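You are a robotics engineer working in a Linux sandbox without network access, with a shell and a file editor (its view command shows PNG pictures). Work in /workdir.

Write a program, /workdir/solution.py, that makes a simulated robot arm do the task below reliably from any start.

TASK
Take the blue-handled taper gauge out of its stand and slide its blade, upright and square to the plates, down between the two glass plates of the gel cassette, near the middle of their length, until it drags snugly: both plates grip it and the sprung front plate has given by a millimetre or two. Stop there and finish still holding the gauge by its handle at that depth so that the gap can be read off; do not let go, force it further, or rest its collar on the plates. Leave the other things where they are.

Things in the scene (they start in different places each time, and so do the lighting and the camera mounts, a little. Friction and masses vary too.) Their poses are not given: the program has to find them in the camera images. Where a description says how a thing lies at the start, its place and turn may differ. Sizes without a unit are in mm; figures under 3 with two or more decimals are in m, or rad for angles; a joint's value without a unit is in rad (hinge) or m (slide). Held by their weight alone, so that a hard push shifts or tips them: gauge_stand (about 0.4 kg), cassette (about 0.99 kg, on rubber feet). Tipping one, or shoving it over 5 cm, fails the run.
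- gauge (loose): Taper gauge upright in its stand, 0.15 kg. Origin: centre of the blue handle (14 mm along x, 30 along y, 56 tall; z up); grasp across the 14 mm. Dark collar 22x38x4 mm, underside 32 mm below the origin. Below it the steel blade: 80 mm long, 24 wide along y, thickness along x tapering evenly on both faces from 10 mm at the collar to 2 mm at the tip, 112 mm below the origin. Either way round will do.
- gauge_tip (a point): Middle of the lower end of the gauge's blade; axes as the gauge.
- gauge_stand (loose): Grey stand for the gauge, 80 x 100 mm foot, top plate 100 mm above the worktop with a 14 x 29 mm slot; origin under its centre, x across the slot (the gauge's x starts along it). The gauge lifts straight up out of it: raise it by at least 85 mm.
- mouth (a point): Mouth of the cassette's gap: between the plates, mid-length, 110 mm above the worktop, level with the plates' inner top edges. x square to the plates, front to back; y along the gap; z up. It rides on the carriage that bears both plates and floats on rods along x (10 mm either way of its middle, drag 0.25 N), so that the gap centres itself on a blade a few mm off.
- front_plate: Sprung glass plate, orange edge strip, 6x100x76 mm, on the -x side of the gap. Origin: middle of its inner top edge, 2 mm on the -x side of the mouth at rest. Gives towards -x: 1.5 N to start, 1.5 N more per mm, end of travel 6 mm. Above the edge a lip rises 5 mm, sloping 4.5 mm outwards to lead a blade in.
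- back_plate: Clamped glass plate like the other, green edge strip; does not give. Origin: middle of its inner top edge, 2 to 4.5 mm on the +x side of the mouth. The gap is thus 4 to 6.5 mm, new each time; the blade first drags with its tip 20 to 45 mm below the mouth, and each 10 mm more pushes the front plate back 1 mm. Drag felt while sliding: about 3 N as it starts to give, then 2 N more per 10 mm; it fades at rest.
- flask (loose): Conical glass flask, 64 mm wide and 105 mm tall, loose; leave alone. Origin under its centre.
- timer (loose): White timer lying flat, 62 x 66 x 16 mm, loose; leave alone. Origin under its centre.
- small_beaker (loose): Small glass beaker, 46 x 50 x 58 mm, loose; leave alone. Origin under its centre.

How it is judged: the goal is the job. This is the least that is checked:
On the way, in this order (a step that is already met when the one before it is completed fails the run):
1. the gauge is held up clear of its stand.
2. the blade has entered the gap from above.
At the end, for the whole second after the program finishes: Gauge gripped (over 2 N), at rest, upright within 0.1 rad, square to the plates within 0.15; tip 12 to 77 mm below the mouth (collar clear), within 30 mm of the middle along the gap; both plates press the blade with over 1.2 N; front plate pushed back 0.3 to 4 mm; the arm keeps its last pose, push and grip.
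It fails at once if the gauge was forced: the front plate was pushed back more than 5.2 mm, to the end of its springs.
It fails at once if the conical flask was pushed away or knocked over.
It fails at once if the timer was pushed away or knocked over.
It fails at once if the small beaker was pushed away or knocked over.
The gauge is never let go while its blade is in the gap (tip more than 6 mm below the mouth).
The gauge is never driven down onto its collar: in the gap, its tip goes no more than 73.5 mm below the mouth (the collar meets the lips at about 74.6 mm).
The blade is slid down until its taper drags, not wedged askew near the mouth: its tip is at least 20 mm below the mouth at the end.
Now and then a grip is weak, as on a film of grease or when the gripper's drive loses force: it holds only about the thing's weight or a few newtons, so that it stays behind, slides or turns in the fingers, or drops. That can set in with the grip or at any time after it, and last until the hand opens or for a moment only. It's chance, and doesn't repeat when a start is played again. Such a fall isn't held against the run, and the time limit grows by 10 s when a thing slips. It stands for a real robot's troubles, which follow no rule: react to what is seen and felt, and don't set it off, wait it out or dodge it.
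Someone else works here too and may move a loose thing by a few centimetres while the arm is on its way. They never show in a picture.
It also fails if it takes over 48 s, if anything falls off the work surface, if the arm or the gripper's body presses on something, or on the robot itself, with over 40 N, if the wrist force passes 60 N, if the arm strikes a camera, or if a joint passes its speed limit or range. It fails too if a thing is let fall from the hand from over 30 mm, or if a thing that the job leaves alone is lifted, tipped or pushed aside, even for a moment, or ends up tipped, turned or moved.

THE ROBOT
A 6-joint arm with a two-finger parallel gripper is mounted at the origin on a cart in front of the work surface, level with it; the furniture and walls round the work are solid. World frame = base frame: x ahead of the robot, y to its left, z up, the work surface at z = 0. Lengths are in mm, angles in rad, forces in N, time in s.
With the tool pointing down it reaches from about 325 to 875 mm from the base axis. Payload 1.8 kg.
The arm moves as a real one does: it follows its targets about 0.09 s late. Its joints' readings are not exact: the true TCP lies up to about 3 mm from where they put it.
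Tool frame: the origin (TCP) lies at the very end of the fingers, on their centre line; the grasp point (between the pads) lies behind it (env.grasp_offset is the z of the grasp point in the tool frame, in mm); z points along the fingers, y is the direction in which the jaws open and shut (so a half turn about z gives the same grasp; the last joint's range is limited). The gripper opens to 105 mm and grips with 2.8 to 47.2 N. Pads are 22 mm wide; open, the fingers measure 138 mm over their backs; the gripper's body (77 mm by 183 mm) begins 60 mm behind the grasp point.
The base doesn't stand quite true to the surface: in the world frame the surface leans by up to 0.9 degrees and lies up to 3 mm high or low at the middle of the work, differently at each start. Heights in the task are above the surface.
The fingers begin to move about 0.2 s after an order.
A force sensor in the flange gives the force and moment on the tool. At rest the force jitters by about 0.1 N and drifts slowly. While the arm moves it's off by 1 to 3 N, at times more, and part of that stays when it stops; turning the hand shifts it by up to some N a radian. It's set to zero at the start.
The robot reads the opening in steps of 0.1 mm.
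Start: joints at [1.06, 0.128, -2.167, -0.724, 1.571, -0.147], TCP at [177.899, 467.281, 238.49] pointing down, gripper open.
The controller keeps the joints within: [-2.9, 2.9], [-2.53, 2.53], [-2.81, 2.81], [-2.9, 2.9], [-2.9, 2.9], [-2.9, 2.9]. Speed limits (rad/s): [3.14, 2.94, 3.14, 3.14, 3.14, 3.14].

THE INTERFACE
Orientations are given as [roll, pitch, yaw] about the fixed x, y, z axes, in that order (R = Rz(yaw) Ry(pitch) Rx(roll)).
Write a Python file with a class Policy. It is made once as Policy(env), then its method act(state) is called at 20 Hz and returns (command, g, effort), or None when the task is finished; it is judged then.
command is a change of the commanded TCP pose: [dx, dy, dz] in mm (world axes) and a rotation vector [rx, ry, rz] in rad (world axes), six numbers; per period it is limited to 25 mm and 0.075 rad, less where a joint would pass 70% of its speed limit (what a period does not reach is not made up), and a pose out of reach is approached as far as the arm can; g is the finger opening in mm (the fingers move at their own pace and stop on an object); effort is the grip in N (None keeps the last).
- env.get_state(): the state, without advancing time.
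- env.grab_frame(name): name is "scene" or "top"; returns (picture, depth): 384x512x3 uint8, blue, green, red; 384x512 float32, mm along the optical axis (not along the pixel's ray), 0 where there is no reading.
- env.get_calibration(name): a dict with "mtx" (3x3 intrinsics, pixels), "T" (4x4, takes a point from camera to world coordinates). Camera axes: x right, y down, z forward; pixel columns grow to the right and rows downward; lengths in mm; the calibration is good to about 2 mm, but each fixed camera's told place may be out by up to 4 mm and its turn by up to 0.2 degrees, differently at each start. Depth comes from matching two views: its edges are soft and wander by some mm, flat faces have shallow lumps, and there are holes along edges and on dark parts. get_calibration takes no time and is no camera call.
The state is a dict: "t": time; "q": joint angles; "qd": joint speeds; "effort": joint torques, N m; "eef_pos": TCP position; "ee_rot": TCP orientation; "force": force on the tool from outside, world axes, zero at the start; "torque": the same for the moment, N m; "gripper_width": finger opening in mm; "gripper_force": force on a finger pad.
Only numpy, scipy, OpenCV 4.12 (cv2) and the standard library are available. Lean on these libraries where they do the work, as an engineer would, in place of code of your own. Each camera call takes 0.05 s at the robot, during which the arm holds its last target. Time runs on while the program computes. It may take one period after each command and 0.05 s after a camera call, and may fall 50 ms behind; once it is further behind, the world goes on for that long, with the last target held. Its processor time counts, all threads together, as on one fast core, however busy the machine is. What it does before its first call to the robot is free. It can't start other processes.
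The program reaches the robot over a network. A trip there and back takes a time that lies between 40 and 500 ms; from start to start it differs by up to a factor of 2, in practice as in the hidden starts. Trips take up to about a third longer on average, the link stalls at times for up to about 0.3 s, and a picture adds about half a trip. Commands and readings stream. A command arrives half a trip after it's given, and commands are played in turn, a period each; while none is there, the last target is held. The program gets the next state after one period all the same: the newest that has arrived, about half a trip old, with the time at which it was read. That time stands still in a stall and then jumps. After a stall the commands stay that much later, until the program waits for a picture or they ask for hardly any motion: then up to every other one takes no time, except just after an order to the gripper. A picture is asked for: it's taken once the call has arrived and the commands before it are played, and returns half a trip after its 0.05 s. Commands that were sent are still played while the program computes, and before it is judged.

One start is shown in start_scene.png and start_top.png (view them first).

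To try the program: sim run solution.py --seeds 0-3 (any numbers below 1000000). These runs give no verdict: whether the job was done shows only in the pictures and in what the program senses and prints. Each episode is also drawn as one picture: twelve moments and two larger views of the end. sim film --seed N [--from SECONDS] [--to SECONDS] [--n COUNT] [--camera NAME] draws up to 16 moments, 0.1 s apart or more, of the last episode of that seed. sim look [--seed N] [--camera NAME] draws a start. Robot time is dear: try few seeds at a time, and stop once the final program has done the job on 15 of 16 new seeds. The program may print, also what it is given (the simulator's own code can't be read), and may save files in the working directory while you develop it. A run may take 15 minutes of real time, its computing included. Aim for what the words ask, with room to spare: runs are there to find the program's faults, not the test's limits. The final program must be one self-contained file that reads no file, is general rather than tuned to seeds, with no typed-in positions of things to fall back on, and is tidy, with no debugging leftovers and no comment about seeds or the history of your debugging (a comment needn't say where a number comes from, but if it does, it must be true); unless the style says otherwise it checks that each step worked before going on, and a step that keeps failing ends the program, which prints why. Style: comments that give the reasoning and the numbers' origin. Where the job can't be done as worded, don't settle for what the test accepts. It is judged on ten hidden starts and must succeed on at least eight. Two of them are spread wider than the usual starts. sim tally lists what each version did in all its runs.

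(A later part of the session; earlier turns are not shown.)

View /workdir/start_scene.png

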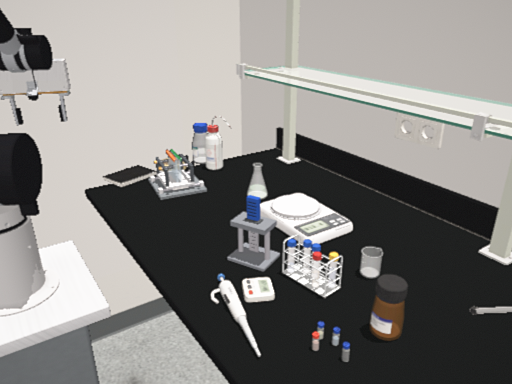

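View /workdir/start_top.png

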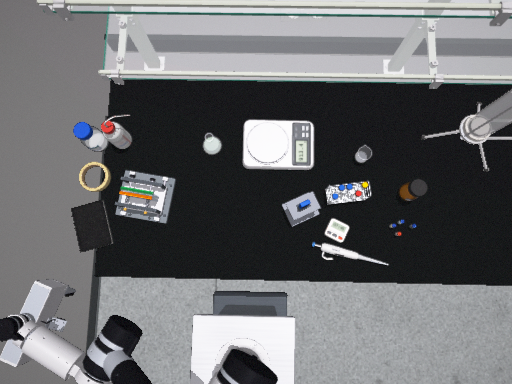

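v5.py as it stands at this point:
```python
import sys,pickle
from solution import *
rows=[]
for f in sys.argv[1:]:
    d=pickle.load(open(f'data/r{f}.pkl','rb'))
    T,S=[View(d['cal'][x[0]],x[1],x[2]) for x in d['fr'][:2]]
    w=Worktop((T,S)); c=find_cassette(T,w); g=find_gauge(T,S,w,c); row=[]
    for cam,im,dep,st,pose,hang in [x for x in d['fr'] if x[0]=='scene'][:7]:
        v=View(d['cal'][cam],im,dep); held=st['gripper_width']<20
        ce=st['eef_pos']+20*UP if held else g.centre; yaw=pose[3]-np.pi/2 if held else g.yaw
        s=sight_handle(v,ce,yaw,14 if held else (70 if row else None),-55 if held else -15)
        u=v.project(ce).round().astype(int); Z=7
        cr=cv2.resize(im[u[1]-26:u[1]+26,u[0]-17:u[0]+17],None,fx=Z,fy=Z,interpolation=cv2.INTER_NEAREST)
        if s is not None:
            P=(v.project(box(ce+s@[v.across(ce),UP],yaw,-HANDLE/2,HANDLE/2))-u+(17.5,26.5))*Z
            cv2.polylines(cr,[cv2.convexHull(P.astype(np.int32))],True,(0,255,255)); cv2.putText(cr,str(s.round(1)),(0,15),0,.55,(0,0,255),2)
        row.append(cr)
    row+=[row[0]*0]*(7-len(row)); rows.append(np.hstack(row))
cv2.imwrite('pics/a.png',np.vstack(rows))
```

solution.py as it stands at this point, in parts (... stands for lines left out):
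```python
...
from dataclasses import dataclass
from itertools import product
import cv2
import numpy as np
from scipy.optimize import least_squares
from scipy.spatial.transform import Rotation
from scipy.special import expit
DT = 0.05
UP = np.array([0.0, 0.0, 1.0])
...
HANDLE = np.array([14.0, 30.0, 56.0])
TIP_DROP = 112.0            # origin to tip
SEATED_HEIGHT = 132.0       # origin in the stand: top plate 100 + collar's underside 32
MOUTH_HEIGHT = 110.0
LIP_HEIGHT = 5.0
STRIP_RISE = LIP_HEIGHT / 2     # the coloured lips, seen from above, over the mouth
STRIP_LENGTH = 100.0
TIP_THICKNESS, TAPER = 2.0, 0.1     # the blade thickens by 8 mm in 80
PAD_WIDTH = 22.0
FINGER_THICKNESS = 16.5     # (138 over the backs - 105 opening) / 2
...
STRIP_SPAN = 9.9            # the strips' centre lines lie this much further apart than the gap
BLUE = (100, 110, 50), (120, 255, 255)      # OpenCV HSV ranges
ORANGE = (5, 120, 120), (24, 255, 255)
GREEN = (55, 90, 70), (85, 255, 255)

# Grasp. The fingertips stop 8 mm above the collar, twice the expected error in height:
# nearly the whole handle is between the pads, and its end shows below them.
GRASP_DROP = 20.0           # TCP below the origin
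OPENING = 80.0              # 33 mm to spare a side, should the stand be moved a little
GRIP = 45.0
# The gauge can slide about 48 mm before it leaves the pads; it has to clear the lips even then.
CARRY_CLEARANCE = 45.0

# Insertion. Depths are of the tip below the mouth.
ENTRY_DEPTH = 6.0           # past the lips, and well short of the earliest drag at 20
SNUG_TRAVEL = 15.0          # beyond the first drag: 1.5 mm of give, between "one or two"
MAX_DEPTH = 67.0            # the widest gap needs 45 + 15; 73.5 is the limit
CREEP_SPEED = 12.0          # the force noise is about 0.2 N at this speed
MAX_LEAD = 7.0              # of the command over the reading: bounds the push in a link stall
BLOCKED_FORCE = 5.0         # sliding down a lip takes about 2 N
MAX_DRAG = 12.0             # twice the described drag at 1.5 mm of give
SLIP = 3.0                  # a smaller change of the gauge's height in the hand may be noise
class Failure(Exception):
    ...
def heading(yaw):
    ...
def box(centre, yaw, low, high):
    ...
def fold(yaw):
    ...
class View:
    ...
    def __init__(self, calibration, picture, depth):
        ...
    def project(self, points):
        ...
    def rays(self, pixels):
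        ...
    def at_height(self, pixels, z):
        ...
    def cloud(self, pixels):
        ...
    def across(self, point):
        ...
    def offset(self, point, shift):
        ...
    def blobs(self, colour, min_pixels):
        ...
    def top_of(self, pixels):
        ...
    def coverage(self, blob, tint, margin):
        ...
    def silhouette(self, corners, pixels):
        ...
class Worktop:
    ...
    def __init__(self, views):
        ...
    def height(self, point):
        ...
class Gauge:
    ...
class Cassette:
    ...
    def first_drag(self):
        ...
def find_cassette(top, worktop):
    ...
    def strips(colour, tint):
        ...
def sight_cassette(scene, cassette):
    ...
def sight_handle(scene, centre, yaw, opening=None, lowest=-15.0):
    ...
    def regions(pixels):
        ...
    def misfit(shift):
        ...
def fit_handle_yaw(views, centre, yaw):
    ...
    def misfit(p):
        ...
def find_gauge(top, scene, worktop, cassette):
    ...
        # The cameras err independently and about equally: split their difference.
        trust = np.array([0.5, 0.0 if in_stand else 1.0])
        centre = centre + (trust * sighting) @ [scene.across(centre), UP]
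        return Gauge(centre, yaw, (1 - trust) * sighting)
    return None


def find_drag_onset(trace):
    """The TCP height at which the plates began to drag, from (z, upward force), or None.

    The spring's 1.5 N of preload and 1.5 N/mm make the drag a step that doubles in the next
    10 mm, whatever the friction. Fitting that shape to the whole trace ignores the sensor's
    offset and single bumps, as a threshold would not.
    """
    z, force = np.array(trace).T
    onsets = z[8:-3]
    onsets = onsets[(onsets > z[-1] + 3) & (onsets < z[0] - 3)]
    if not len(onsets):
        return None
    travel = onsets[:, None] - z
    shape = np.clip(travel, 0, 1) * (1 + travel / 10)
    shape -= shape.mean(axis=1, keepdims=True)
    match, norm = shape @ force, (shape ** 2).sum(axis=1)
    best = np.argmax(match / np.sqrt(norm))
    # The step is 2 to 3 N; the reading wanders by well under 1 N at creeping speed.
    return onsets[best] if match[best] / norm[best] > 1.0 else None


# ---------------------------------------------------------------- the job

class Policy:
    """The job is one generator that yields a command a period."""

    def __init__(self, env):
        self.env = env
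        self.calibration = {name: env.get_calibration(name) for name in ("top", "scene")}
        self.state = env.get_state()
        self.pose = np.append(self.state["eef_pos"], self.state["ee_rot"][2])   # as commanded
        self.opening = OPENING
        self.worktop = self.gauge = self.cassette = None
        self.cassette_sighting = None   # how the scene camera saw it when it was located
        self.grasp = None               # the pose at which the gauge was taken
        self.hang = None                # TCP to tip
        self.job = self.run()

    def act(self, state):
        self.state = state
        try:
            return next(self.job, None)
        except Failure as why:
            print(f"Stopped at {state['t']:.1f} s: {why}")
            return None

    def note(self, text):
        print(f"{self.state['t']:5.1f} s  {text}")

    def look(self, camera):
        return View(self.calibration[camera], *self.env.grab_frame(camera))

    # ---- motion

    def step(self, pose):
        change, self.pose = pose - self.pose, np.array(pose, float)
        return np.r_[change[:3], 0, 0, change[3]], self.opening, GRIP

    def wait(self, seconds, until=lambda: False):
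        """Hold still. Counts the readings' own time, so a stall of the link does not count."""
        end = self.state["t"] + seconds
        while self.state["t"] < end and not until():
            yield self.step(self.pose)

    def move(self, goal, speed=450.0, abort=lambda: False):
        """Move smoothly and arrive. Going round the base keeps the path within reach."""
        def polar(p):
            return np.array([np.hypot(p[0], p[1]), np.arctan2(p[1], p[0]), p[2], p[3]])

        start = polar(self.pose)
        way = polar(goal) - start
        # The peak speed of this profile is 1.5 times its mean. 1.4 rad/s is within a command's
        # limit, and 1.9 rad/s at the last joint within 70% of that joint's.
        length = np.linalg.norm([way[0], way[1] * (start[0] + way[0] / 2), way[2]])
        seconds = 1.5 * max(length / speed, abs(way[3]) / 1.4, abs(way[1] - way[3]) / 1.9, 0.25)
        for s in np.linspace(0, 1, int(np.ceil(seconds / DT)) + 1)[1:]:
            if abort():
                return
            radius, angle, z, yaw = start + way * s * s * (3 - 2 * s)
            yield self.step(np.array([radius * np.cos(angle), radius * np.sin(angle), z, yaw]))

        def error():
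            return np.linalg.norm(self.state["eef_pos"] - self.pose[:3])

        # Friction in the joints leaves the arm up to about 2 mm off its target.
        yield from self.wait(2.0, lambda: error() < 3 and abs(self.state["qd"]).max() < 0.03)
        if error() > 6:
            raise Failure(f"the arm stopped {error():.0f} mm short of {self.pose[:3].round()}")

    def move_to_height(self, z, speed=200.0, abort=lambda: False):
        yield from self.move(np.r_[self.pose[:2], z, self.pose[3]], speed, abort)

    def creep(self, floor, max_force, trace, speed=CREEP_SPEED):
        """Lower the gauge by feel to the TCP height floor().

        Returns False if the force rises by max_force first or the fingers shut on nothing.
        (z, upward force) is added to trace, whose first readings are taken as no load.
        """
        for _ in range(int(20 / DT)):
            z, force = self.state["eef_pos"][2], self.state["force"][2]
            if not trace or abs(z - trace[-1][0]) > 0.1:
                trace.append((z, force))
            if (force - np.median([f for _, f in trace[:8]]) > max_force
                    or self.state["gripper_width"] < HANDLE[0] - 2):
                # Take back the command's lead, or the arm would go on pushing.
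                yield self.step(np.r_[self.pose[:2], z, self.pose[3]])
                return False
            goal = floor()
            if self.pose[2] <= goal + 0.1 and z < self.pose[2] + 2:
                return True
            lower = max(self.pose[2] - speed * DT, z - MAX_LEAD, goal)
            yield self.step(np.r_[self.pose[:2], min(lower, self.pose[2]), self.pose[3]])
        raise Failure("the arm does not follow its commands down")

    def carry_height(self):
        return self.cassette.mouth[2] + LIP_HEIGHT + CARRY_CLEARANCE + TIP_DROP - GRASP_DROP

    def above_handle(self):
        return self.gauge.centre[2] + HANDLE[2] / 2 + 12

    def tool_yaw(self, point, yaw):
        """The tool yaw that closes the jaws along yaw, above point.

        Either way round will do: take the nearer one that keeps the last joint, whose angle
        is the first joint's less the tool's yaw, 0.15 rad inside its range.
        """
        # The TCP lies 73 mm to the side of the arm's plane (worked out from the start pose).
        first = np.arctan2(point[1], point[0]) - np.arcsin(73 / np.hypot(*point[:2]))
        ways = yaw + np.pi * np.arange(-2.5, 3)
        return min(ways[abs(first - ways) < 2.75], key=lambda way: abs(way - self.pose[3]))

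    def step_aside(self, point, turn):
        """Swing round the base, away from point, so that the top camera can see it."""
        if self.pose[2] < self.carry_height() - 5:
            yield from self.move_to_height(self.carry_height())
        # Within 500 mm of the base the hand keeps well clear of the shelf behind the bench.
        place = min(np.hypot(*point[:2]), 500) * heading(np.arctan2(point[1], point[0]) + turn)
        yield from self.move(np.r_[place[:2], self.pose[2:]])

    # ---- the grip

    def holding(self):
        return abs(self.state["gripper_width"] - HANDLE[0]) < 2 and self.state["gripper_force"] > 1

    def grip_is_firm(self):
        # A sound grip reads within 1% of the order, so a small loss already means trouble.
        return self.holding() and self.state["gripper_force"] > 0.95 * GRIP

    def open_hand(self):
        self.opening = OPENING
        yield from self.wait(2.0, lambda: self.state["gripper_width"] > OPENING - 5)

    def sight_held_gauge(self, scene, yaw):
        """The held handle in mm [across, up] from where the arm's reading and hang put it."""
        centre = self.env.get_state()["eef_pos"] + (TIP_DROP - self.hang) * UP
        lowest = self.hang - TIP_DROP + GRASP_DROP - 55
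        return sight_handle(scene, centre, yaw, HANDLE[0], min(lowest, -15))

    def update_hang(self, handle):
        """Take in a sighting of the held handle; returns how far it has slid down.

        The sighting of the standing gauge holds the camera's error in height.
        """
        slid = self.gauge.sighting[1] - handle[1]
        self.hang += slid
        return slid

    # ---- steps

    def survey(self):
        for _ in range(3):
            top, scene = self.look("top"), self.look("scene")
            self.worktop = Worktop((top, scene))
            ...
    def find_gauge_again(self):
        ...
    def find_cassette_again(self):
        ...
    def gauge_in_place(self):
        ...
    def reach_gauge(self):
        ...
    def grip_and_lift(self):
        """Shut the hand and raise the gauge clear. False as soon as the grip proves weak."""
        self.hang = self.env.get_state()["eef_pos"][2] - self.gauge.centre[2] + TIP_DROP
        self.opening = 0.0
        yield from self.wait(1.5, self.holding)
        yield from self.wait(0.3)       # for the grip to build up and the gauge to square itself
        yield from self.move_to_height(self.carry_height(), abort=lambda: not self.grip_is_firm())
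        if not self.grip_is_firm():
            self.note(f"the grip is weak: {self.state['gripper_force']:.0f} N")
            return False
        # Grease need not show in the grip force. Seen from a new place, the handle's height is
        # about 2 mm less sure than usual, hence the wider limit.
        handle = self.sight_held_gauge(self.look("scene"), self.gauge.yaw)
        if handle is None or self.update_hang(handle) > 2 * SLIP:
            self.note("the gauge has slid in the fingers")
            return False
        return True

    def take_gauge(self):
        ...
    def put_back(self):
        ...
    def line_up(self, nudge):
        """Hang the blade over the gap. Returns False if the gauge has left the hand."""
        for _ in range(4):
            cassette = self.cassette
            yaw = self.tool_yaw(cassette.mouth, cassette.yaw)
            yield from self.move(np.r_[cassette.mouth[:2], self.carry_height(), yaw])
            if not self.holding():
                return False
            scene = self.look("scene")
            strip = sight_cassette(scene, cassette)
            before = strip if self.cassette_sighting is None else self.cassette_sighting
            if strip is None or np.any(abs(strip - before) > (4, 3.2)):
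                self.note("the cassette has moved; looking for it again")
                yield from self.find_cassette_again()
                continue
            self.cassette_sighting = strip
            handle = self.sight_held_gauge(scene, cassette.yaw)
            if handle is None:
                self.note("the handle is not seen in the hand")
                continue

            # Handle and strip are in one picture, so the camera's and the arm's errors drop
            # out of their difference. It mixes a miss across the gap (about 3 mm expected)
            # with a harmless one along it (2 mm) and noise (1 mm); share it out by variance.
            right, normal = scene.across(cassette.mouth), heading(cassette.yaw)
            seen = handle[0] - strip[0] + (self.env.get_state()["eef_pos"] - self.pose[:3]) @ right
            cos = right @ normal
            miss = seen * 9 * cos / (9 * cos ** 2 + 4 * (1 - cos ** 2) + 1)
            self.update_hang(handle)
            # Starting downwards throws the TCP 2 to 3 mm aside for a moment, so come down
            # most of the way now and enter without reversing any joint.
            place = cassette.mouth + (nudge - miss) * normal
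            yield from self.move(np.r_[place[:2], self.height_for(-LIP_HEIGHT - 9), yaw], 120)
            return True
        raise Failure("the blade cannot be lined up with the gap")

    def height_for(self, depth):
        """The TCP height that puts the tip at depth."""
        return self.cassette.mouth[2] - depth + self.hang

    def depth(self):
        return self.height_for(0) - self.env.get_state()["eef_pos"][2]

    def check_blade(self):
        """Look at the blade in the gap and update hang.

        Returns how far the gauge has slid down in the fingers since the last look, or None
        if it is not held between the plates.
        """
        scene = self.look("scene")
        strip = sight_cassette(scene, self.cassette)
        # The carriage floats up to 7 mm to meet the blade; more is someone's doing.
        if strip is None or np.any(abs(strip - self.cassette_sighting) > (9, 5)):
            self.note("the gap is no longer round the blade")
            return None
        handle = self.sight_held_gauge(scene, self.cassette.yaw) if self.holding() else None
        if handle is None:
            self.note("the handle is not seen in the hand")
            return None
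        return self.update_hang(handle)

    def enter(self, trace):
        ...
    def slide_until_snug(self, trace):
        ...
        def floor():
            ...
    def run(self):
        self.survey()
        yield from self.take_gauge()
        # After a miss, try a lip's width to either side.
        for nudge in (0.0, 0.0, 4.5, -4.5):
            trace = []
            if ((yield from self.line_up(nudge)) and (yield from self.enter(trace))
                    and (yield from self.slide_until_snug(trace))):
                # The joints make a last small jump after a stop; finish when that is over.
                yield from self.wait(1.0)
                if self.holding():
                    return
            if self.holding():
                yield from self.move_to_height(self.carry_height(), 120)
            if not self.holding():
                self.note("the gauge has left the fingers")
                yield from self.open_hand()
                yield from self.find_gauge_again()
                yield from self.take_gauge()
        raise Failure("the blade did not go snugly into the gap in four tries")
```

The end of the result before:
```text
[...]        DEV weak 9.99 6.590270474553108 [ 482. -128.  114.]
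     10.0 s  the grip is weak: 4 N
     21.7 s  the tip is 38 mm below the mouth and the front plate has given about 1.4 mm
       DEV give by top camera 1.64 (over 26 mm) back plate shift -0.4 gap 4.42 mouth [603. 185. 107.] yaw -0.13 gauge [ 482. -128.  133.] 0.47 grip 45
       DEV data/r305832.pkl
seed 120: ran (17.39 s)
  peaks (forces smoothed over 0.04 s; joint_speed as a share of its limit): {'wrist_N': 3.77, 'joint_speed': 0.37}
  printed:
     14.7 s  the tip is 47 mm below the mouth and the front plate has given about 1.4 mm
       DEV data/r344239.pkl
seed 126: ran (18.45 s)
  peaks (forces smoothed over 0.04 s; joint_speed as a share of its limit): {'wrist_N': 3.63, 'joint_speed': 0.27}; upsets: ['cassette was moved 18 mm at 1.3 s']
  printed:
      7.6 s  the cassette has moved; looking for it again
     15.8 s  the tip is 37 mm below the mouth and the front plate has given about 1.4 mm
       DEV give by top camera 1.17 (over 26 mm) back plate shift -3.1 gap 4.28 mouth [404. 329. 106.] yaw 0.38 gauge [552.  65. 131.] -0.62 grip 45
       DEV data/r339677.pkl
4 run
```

```bash
cd /workdir; cat > e7.py <<'E'
exec(open('ed.py').read())
between('    def holding','    def grip_is_firm','''    def holding(self):
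        return abs(self.state["gripper_width"] - HANDLE[0]) < 2

''')
between('    def sight_held_gauge','    # ---- steps','''    def sight_held_gauge(self, scene, yaw):
        """Find the handle in the hand and update hang.

        Returns how far, in mm, it lies to the right of the TCP in the picture and how far it
        has slid down since the last look; None if it is not seen.
        """
        centre = self.env.get_state()["eef_pos"] + GRASP_DROP * UP
        handle = sight_handle(scene, centre, yaw, HANDLE[0], lowest=-MAX_SLIDE - 10)
        if handle is None:
            return None
        # The sighting of the standing gauge holds the camera's error in height.
        before, self.hang = self.hang, NOMINAL_HANG + self.gauge.sighting[1] - handle[1]
        return handle[0], self.hang - before

''')
rep('''# The gauge can slide about 48 mm before it leaves the pads; it has to clear the lips even then.
CARRY_CLEARANCE = 45.0
''','''NOMINAL_HANG = TIP_DROP - GRASP_DROP        # TCP to tip
MAX_SLIDE = GRASP_DROP + HANDLE[2] / 2      # before the handle leaves the pads
''')
rep('''        return self.cassette.mouth[2] + LIP_HEIGHT + CARRY_CLEARANCE + TIP_DROP - GRASP_DROP
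''','''        """High enough for the tip to clear the lips however far the gauge slides."""
        return self.height_for(-LIP_HEIGHT, NOMINAL_HANG + MAX_SLIDE)
''')
rep('''        return self.height_for(-LIP_HEIGHT, NOMINAL_HANG + MAX_SLIDE)
''','''        return self.cassette.mouth[2] + LIP_HEIGHT + NOMINAL_HANG + MAX_SLIDE
''')
rep('''        handle = self.sight_held_gauge(self.look("scene"), self.gauge.yaw)
        if handle is None or self.update_hang(handle) > 2 * SLIP:''','''        handle = self.sight_held_gauge(self.look("scene"), self.gauge.yaw)
        if handle is None or handle[1] > 2 * SLIP:''')
rep('            self.update_hang(handle)\n','')
rep('''so come down
            # most of the way now and enter without reversing any joint.''','''so have that
            # over with before the tip is near the lips.''')
rep('''        self.job = self''','''        self.slipped = False            # whether the gauge has slid in the fingers in the gap
        self.job = self''')
rep('def find_drag_onset(trace):','def find_drag_onset(trace, highest):')
rep('''offset and single bumps, as a threshold would not.
''','''offset and single bumps, as a threshold would not. Only heights below highest are tried.
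''')
rep('''    onsets = z[8:-3]
    onsets = onsets[(onsets > z[-1] + 3) & (onsets < z[0] - 3)]
''','''    onsets = z[(z > z[-1] + 3) & (z < min(z[0] - 3, highest))]
''')
between('    def check_blade','    def run(','''    def blade_in_gap(self):
        """Look whether the gauge is still held over the gap, and whether it has slid."""
        scene = self.look("scene")
        strip = sight_cassette(scene, self.cassette)
        # The carriage floats up to 7 mm to meet the blade; more is someone's doing.
        if strip is None or np.any(abs(strip - self.cassette_sighting) > (9, 5)):
            self.note("the gap is no longer round the blade")
            return False
        handle = self.sight_held_gauge(scene, self.cassette.yaw) if self.holding() else None
        if handle is None:
            self.note("the handle is not seen in the hand")
            return False
        if abs(handle[1]) > SLIP:
            self.note(f"the gauge slid {abs(handle[1]):.0f} mm in the fingers")
            self.slipped = True
        return True

    def enter(self, trace):
        """Lower the tip past the lips. True if it is then between the plates."""
        self.slipped = False
        if not (yield from self.creep(lambda: self.height_for(ENTRY_DEPTH), BLOCKED_FORCE, trace)):
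            self.note(f"the way down ended at a depth of {self.depth():.0f} mm")
            return False
        return self.blade_in_gap()

    def first_drag(self, trace):
        """The depth at which the plates began to drag, or None if they have not yet."""
        if self.slipped:
            # What was felt may have been the pads sliding, so go by the gap's look. The hand
            # must stay shut in the gap; at worst the fingertips push on the collar.
            return self.cassette.first_drag
        # The earliest drag is at 20 mm; bumps from the lips come above 10.
        onset = find_drag_onset(trace, self.height_for(10))
        return None if onset is None else self.height_for(0) - onset

    def slide_until_snug(self, trace):
        """Go on until the plates have dragged for SNUG_TRAVEL. True if that is confirmed."""
        def floor():
            drag = self.first_drag(trace)
            return self.height_for(MAX_DEPTH if drag is None else min(drag + travel, MAX_DEPTH))

        # Pause for a look soon after the drag begins: had the gauge slid down unnoticed, the
        # full travel might drive it onto its collar.
        travel = 6.0
        for _ in range(8):
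            if self.pose[2] < floor() - 1:
                yield from self.move_to_height(floor(), 2 * CREEP_SPEED)
            elif not (yield from self.creep(floor, MAX_DRAG, trace)):
                self.note(f"the way down ended at a depth of {self.depth():.0f} mm")
                return False
            if not self.blade_in_gap():
                return False

            drag = self.first_drag(trace)
            if drag is None or drag > MAX_DEPTH - 12:       # too deep to be the taper's
                if self.depth() > MAX_DEPTH - 4:
                    self.note("the taper did not drag")
                    return False
                continue
            travel = SNUG_TRAVEL
            # If it has slid too deep, draw it back, but only with a grip that can do so.
            give = (self.depth() - drag) * TAPER
            if give > 1.2 and (give < 2.0 or not self.grip_is_firm()):
                self.note(f"the tip is {self.depth():.0f} mm below the mouth and the front plate "
                          f"has given about {give:.1f} mm (the gap felt "
                          f"{TIP_THICKNESS + drag * TAPER:.1f} mm, looked {self.cassette.gap:.1f})")
                return True
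        raise Failure("the gauge does not come to a snug depth in the gap")

''')
rep('''(the gap felt "
                          f"{TIP_THICKNESS + drag * TAPER:.1f} mm, looked {self.cassette.gap:.1f})")''','''(gap by depth "
                          f"{TIP_THICKNESS + drag * TAPER:.1f}, by eye {self.cassette.gap:.1f})")''')
rep('''        # After a miss, try a lip's width to either side.''','''        # A first miss may be the cassette's having moved; after that, try a lip's width aside.''')
rep('''                if self.holding():
                    return
''','''                if self.holding():
                    self.note(f"done, gripping with {self.state['gripper_force']:.0f} N")
                    return
''')
open('solution.py','w').write(s)
E
python3 e7.py; awk 'length>100' solution.py; python3 -m pyflakes solution.py 2>/dev/null
cat > inj.py <<'E'

_Dev=Policy
class Policy(_Dev):
    t0=None
    def act(s,st):
        r=super().act(st)
        if r is None: return r
        mode=MODES[int(s.calibration['top']['T'][0,3]*1000)]
        c,g,e=r; p=st['eef_pos']; held=g==0 and abs(st['gripper_width']-14)<1
        dc=np.linalg.norm((p-s.cassette.mouth)[:2])
        dep=s.depth() if held and dc<15 and s.hang else -99
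        if s.t0 is None and held and dep>{'long':-1,'up':s.cassette.first_drag+1}[mode]:
            s.t0=st['t']; print('   INJECT',mode,s.t0,p)
        if s.t0 is not None and g==0 and st['t']<s.t0+{'long':60,'up':1.2}[mode]: g=14.6
        return c,g,e
MODES={335017:'up',338142:'long'}
E
cat solution.py devtail.py inj.py > devi.py; sim run devi.py --seeds 6,10 | grep -v drawn
```

```text
seed 6: ran (18.94 s)
  peaks (forces smoothed over 0.04 s; joint_speed as a share of its limit): {'wrist_N': 6.73, 'joint_speed': 0.29}
  printed:
       INJECT up 13.7917 [512.3 185.8 170.1]
       DEV weak 14.09 1.226475890725851 [512. 186. 167.]
     16.2 s  the gauge slid 9 mm in the fingers
     16.2 s  the tip is 52 mm below the mouth and the front plate has given about 1.7 mm (gap by depth 5.5, by eye 5.5)
     17.2 s  done, gripping with 46 N
       DEV give by top camera 1.80 (over 6 mm) back plate shift -0.7 gap 5.47 mouth [515. 185. 113.] yaw -0.10 gauge [ 457. -126.  135.] -0.39 grip 46
       DEV data/r335017.pkl
seed 10: ran (19.77 s)
  peaks (forces smoothed over 0.04 s; joint_speed as a share of its limit): {'wrist_N': 6.38, 'joint_speed': 0.51}
  printed:
       INJECT long 10.7167 [629.4 230.5 205. ]
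       DEV weak 11.07 0.0 [629. 230. 201.]
     11.2 s  the gauge slid 29 mm in the fingers
     12.2 s  the gauge slid 4 mm in the fingers
     13.4 s  the gauge slid 4 mm in the fingers
     14.1 s  the gauge slid 4 mm in the fingers
     14.8 s  the gauge slid 4 mm in the fingers
     15.6 s  the gauge slid 4 mm in the fingers
     16.3 s  the gauge slid 4 mm in the fingers
     17.0 s  the gauge slid 4 mm in the fingers
     17.7 s  the gauge slid 4 mm in the fingers
    Stopped at 17.7 s: the gauge does not come to a snug depth in the gap
       DEV give by top camera 0.94 (over 33 mm) back plate shift -0.0 gap 4.39 mouth [630. 230. 113.] yaw -0.28 gauge [441.  28. 135.] 0.41 grip 0
       DEV data/r338142.pkl
2 run
```

```bash
cd /workdir; cat > e8.py <<'E'
exec(open('ed.py').read())
rep('''        for _ in range(8):
            if self.pose[2] < floor()''','''        # Each round goes only as far as is safe should the grip hold, so a slack one may need
        # many rounds of 3 mm or so to bring the fingertips down to the collar.
        for _ in range(20):
            if self.pose[2] < floor()''')
open('solution.py','w').write(s)
E
python3 e8.py; cat solution.py devtail.py inj.py > devi.py; sim run devi.py --seeds 10 | grep -v drawn | tail -7; sim run solution.py --seeds 200-205
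```

```text
     19.8 s  the gauge slid 4 mm in the fingers
     20.5 s  the gauge slid 4 mm in the fingers
     21.3 s  the tip is 38 mm below the mouth and the front plate has given about 1.4 mm (gap by depth 4.4, by eye 4.4)
     22.3 s  done, gripping with 2 N
       DEV give by top camera 0.96 (over 29 mm) back plate shift 0.7 gap 4.39 mouth [630. 230. 113.] yaw -0.28 gauge [441.  28. 135.] 0.41 grip 2
       DEV data/r338142.pkl
1 run
seed 200: ran (17.5 s)
  peaks (forces smoothed over 0.04 s; joint_speed as a share of its limit): {'wrist_N': 3.19, 'joint_speed': 0.31}
  printed:
     15.1 s  the tip is 48 mm below the mouth and the front plate has given about 1.4 mm (gap by depth 5.4, by eye 5.2)
     16.1 s  done, gripping with 45 N
seed 201: ran (17.37 s)
  peaks (forces smoothed over 0.04 s; joint_speed as a share of its limit): {'wrist_N': 4.86, 'joint_speed': 0.45}
  printed:
     14.9 s  the tip is 46 mm below the mouth and the front plate has given about 1.4 mm (gap by depth 5.2, by eye 4.9)
     15.9 s  done, gripping with 35 N
seed 202: ran (17.04 s)
  peaks (forces smoothed over 0.04 s; joint_speed as a share of its limit): {'wrist_N': 3.29, 'joint_speed': 0.41}
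  printed:
     14.6 s  the tip is 43 mm below the mouth and the front plate has given about 1.4 mm (gap by depth 4.9, by eye 5.0)
     15.7 s  done, gripping with 45 N
seed 203: ran (17.27 s)
  peaks (forces smoothed over 0.04 s; joint_speed as a share of its limit): {'wrist_N': 6.34, 'joint_speed': 0.5}
  printed:
     14.9 s  the tip is 54 mm below the mouth and the front plate has given about 1.4 mm (gap by depth 5.9, by eye 6.3)
     15.9 s  done, gripping with 45 N
seed 204: ran (16.33 s)
  peaks (forces smoothed over 0.04 s; joint_speed as a share of its limit): {'wrist_N': 5.86, 'joint_speed': 0.44}
  printed:
     13.9 s  the tip is 36 mm below the mouth and the front plate has given about 1.4 mm (gap by depth 4.2, by eye 4.5)
     14.9 s  done, gripping with 45 N
seed 205: ran (22.73 s)
  peaks (forces smoothed over 0.04 s; joint_speed as a share of its limit): {'wrist_N': 11.32, 'joint_speed': 0.53}; upsets: ['cassette was moved 21 mm at 9.3 s']
  printed:
     10.7 s  the way down ended at a depth of -4 mm
     11.9 s  the cassette has moved; looking for it again
     20.3 s  the tip is 37 mm below the mouth and the front plate has given about 1.4 mm (gap by depth 4.3, by eye 4.2)
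     21.4 s  done, gripping with 45 N
seed 200 drawn, picture: /workdir/pics/film_81_200.png
seed 201 drawn, picture: /workdir/pics/film_81_201.png
seed 202 drawn, picture: /workdir/pics/film_81_202.png
seed 203 drawn, picture: /workdir/pics/film_81_203.png
seed 204 drawn, picture: /workdir/pics/film_81_204.png
seed 205 drawn, picture: /workdir/pics/film_81_205.png
6 run
```

```bash
cd /workdir; sim run solution.py --seeds 206-210 | grep -v drawn; sim run solution.py --seeds 211-215 | grep -v drawn
```

View /workdir/pics/film_81_205.png

```text
seed 206: ran (16.32 s)
  peaks (forces smoothed over 0.04 s; joint_speed as a share of its limit): {'wrist_N': 3.59, 'joint_speed': 0.5}
  printed:
     13.9 s  the tip is 35 mm below the mouth and the front plate has given about 1.4 mm (gap by depth 4.1, by eye 4.3)
     14.9 s  done, gripping with 45 N
seed 207: ran (20.12 s)
  peaks (forces smoothed over 0.04 s; joint_speed as a share of its limit): {'wrist_N': 3.58, 'joint_speed': 0.58}; upsets: ['cassette was moved 16 mm at 1.4 s']
  printed:
      8.0 s  the cassette has moved; looking for it again
     17.7 s  the tip is 44 mm below the mouth and the front plate has given about 1.4 mm (gap by depth 4.9, by eye 5.1)
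     18.7 s  done, gripping with 45 N
seed 208: ran (19.18 s)
  peaks (forces smoothed over 0.04 s; joint_speed as a share of its limit): {'wrist_N': 8.5, 'joint_speed': 0.26}
  printed:
      4.9 s  the grip is weak: 9 N
     16.8 s  the tip is 53 mm below the mouth and the front plate has given about 1.4 mm (gap by depth 5.9, by eye 6.1)
     17.8 s  done, gripping with 45 N
seed 209: ran (17.89 s)
  peaks (forces smoothed over 0.04 s; joint_speed as a share of its limit): {'wrist_N': 3.4, 'joint_speed': 0.39}
  printed:
     15.5 s  the tip is 53 mm below the mouth and the front plate has given about 1.4 mm (gap by depth 5.9, by eye 5.6)
     16.5 s  done, gripping with 45 N
seed 210: ran (19.81 s)
  peaks (forces smoothed over 0.04 s; joint_speed as a share of its limit): {'wrist_N': 3.44, 'joint_speed': 0.38}; upsets: ['cassette was moved 23 mm at 2.0 s']
  printed:
      8.0 s  the cassette has moved; looking for it again
     17.4 s  the tip is 47 mm below the mouth and the front plate has given about 1.4 mm (gap by depth 5.3, by eye 4.9)
     18.4 s  done, gripping with 45 N
5 run
seed 211: ran (26.15 s)
  peaks (forces smoothed over 0.04 s; joint_speed as a share of its limit): {'wrist_N': 3.27, 'joint_speed': 0.4}; upsets: ['cassette was moved 22 mm at 9.8 s']
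  printed:
     10.8 s  the gap is no longer round the blade
     12.3 s  the cassette has moved; looking for it again
     23.7 s  the tip is 58 mm below the mouth and the front plate has given about 1.4 mm (gap by depth 6.4, by eye 6.8)
     24.8 s  done, gripping with 45 N
seed 212: ran (16.69 s)
  peaks (forces smoothed over 0.04 s; joint_speed as a share of its limit): {'wrist_N': 3.43, 'joint_speed': 0.4}
  printed:
     14.3 s  the tip is 35 mm below the mouth and the front plate has given about 1.4 mm (gap by depth 4.1, by eye 4.3)
     15.3 s  done, gripping with 45 N
seed 213: ran (19.1 s)
  peaks (forces smoothed over 0.04 s; joint_speed as a share of its limit): {'wrist_N': 3.36, 'joint_speed': 0.27}
  printed:
     16.6 s  the tip is 55 mm below the mouth and the front plate has given about 1.4 mm (gap by depth 6.1, by eye 6.1)
     17.7 s  done, gripping with 45 N
seed 214: ran (20.17 s)
  peaks (forces smoothed over 0.04 s; joint_speed as a share of its limit): {'wrist_N': 3.45, 'joint_speed': 0.43}; upsets: ['cassette was moved 24 mm at 1.4 s']
  printed:
      7.8 s  the cassette has moved; looking for it again
     17.7 s  the tip is 54 mm below the mouth and the front plate has given about 1.4 mm (gap by depth 6.0, by eye 5.8)
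     18.8 s  done, gripping with 45 N
seed 215: ran (18.94 s)
  peaks (forces smoothed over 0.04 s; joint_speed as a share of its limit): {'wrist_N': 9.29, 'joint_speed': 0.31}; upsets: ['cassette was moved 25 mm at 1.7 s']
  printed:
      7.9 s  the cassette has moved; looking for it again
     16.5 s  the tip is 35 mm below the mouth and the front plate has given about 1.4 mm (gap by depth 4.1, by eye 4.6)
     17.6 s  done, gripping with 45 N
5 run
```

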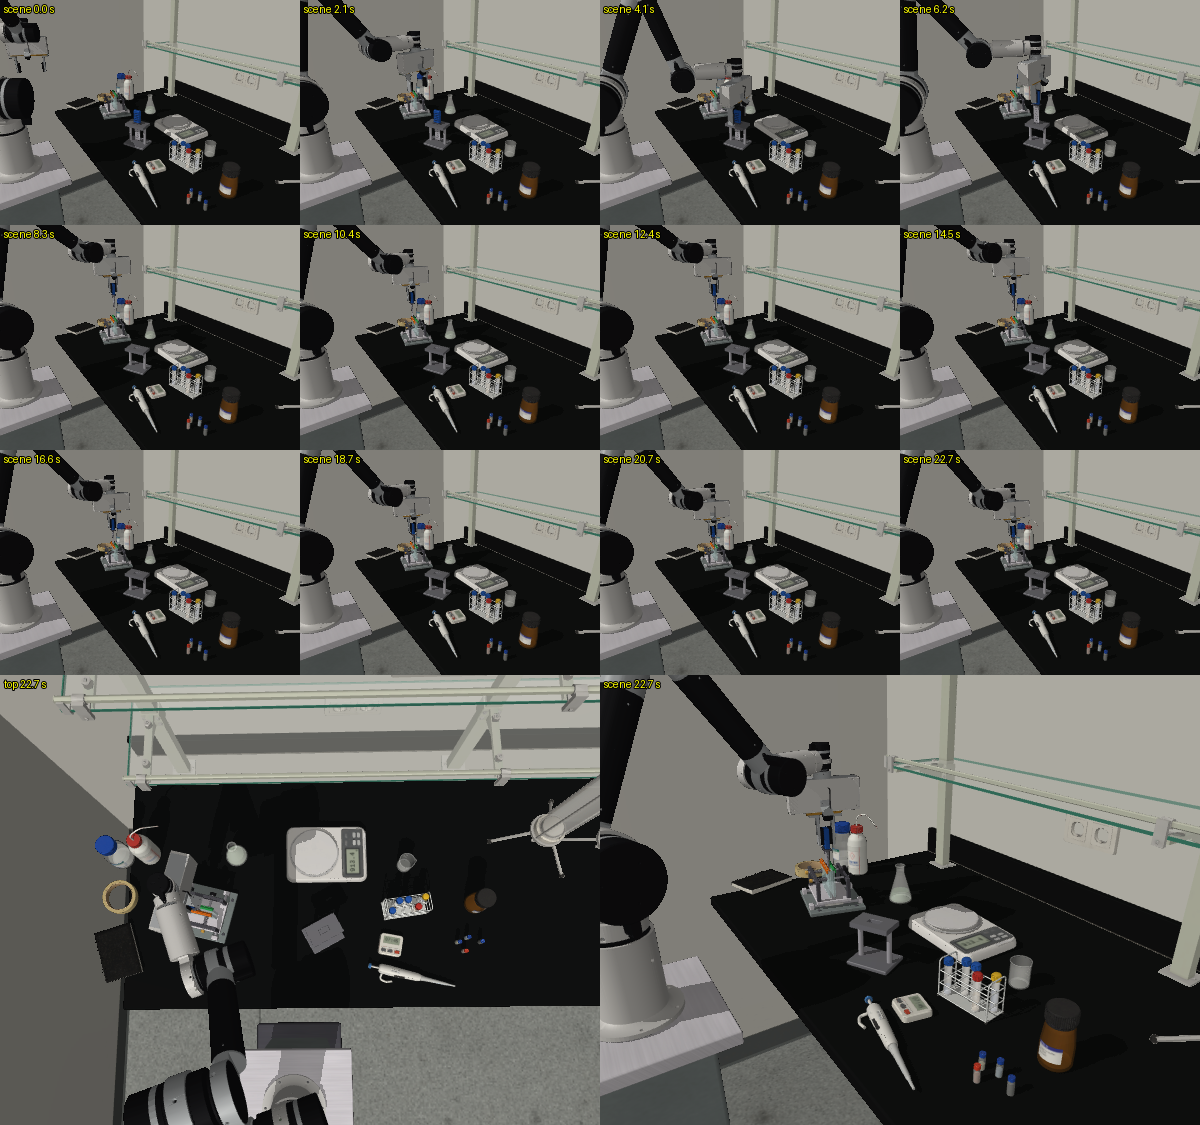

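```bash
cd /workdir; python3 - <<'E'
import cv2,glob,numpy as np
T=[]
for s in range(200,216):
    im=cv2.imread(glob.glob(f'pics/film_*_{s}.png')[0]); c=cv2.resize(im[790:990,770:1070],None,fx=1.5,fy=1.5,interpolation=cv2.INTER_CUBIC); cv2.putText(c,str(s),(5,20),0,.7,(0,255,255),2); T.append(c)
cv2.imwrite('pics/a.png',np.vstack([np.hstack(T[i:i+4]) for i in range(0,16,4)]))
E
sim tally | tail -25; sed -n 1,62p solution.py; grep -n -i "dbg\|seed\|pickle" solution.py; tail -25 solution.py
```

View /workdir/pics/a.png

```text
version 1, cap.py: 6 runs, on seeds 0-5; peak wrist force 0 N, highest fall 0 mm, largest shift of a thing to be left alone 0 mm
version 2, exp1.py: 3 runs, on seeds 0-2; peak wrist force 5 N, highest fall 0 mm, largest shift of a thing to be left alone 0 mm
version 3, dev.py: 5 runs, on seeds 2-6; peak wrist force 12 N, highest fall 1 mm, largest shift of a thing to be left alone 0 mm
version 4, dev.py: 6 runs, on seeds 6-11; peak wrist force 8 N, highest fall 0 mm, largest shift of a thing to be left alone 0 mm
version 5, devi.py: 4 runs, on seeds 6-7,9-10; peak wrist force 8 N, highest fall 77 mm, largest shift of a thing to be left alone 0 mm
version 6, devi.py: 4 runs, on seeds 6-7,9-10; peak wrist force 12 N, highest fall 0 mm, largest shift of a thing to be left alone 0 mm
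version 7, devs.py: 40 runs, on seeds 100-139; peak wrist force 0 N, highest fall 0 mm, largest shift of a thing to be left alone 1 mm
version 8, devi.py: 4 runs, on seeds 103,109,120,126; peak wrist force 4 N, highest fall 0 mm, largest shift of a thing to be left alone 0 mm
version 9, devi.py: 2 runs, on seeds 6,10; peak wrist force 7 N, highest fall 7 mm, largest shift of a thing to be left alone 0 mm
version 10, devi.py: 1 runs, on seeds 10; peak wrist force 6 N, highest fall 7 mm, largest shift of a thing to be left alone 0 mm
version 11, solution.py as it stands: 16 runs, on seeds 200-215; peak wrist force 11 N, highest fall 0 mm, largest shift of a thing to be left alone 0 mm
"""Take the taper gauge from its stand and slide it into the gel cassette until it drags.

The top camera says where things lie. The arm hides them from it once it is near, so the
scene camera, which sees under the hand, checks that they have stayed put, shows how the
gauge hangs in the fingers and lines it up with the gap. The depth is then found by feel.

Units are mm, rad, N and s. A pose is [x, y, z, yaw] of the TCP, the tool pointing down.
"""
from dataclasses import dataclass
from itertools import product

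import cv2
import numpy as np
from scipy.optimize import least_squares
from scipy.spatial.transform import Rotation
from scipy.special import expit

DT = 0.05
UP = np.array([0.0, 0.0, 1.0])

# Sizes from the task description. The gauge's origin is the centre of its handle.
HANDLE = np.array([14.0, 30.0, 56.0])
TIP_DROP = 112.0            # origin to tip
SEATED_HEIGHT = 132.0       # origin in the stand: top plate 100 + collar's underside 32
MOUTH_HEIGHT = 110.0
LIP_HEIGHT = 5.0
STRIP_RISE = LIP_HEIGHT / 2     # the coloured lips, seen from above, over the mouth
STRIP_LENGTH = 100.0
TIP_THICKNESS, TAPER = 2.0, 0.1     # the blade thickens by 8 mm in 80
PAD_WIDTH = 22.0
FINGER_THICKNESS = 16.5     # (138 over the backs - 105 opening) / 2

# Measured in the cameras' pictures.
STRIP_SPAN = 9.9            # the strips' centre lines lie this much further apart than the gap
BLUE = (100, 110, 50), (120, 255, 255)      # OpenCV HSV ranges
ORANGE = (5, 120, 120), (24, 255, 255)
GREEN = (55, 90, 70), (85, 255, 255)

# Grasp. The fingertips stop 8 mm above the collar, twice the expected error in height:
# nearly the whole handle is between the pads, and its end shows below them.
GRASP_DROP = 20.0           # TCP below the origin
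OPENING = 80.0              # 33 mm to spare a side, should the stand be moved a little
GRIP = 45.0
NOMINAL_HANG = TIP_DROP - GRASP_DROP        # TCP to tip
MAX_SLIDE = GRASP_DROP + HANDLE[2] / 2      # before the handle leaves the pads

# Insertion. Depths are of the tip below the mouth.
ENTRY_DEPTH = 6.0           # past the lips, and well short of the earliest drag at 20
SNUG_TRAVEL = 15.0          # beyond the first drag: 1.5 mm of give, between "one or two"
MAX_DEPTH = 67.0            # the widest gap needs 45 + 15; 73.5 is the limit
CREEP_SPEED = 12.0          # the force noise is about 0.2 N at this speed
MAX_LEAD = 7.0              # of the command over the reading: bounds the push in a link stall
BLOCKED_FORCE = 5.0         # sliding down a lip takes about 2 N
MAX_DRAG = 12.0             # twice the described drag at 1.5 mm of give
SLIP = 3.0                  # a smaller change of the gauge's height in the hand may be noise


class Failure(Exception):
    """A step cannot be made to work; the message says why."""


def heading(yaw):
                          f"{TIP_THICKNESS + drag * TAPER:.1f}, by eye {self.cassette.gap:.1f})")
                return True
        raise Failure("the gauge does not come to a snug depth in the gap")

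    def run(self):
        self.survey()
        yield from self.take_gauge()
        # A first miss may be the cassette's having moved; after that, try a lip's width aside.
        for nudge in (0.0, 0.0, 4.5, -4.5):
            trace = []
            if ((yield from self.line_up(nudge)) and (yield from self.enter(trace))
                    and (yield from self.slide_until_snug(trace))):
                # The joints make a last small jump after a stop; finish when that is over.
                yield from self.wait(1.0)
                if self.holding():
                    self.note(f"done, gripping with {self.state['gripper_force']:.0f} N")
                    return
            if self.holding():
                yield from self.move_to_height(self.carry_height(), 120)
            if not self.holding():
                self.note("the gauge has left the fingers")
                yield from self.open_hand()
                yield from self.find_gauge_again()
                yield from self.take_gauge()
        raise Failure("the blade did not go snugly into the gap in four tries")
```

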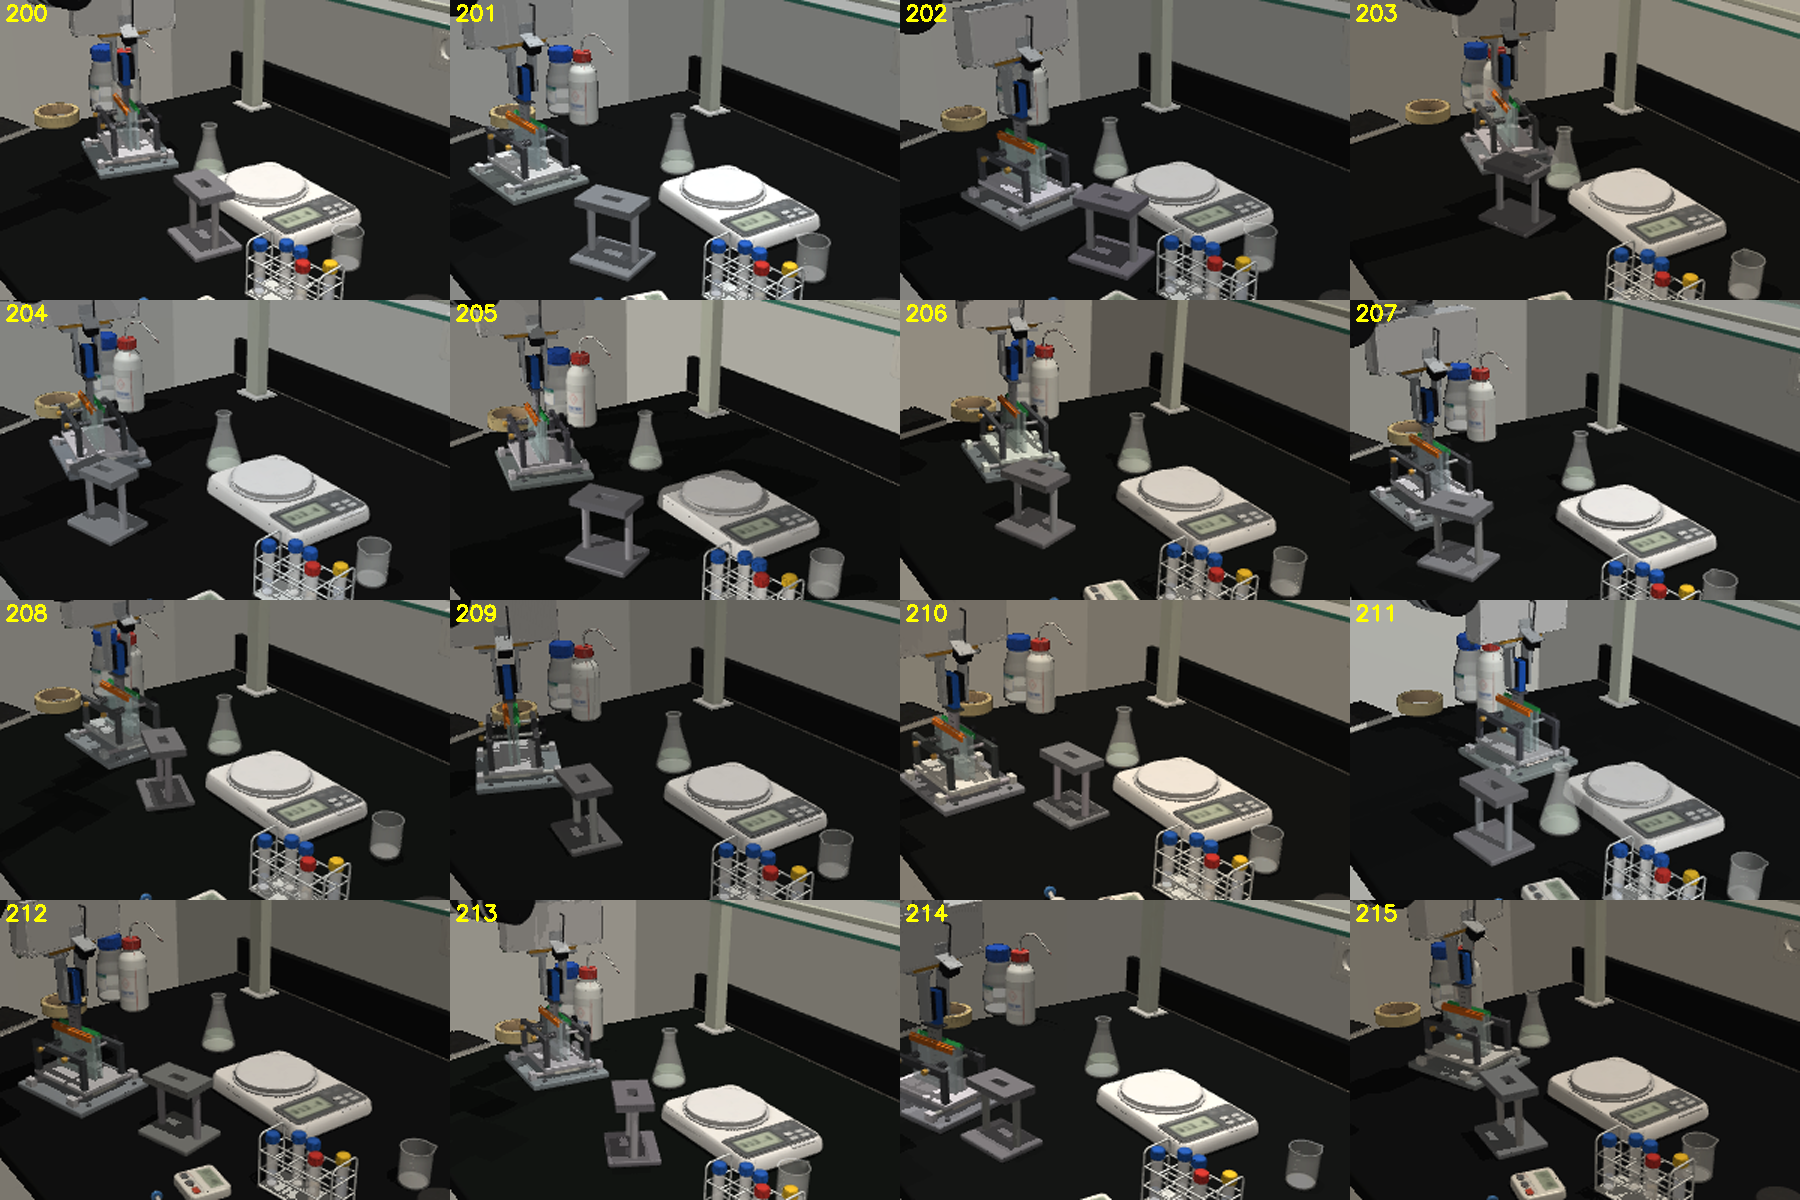

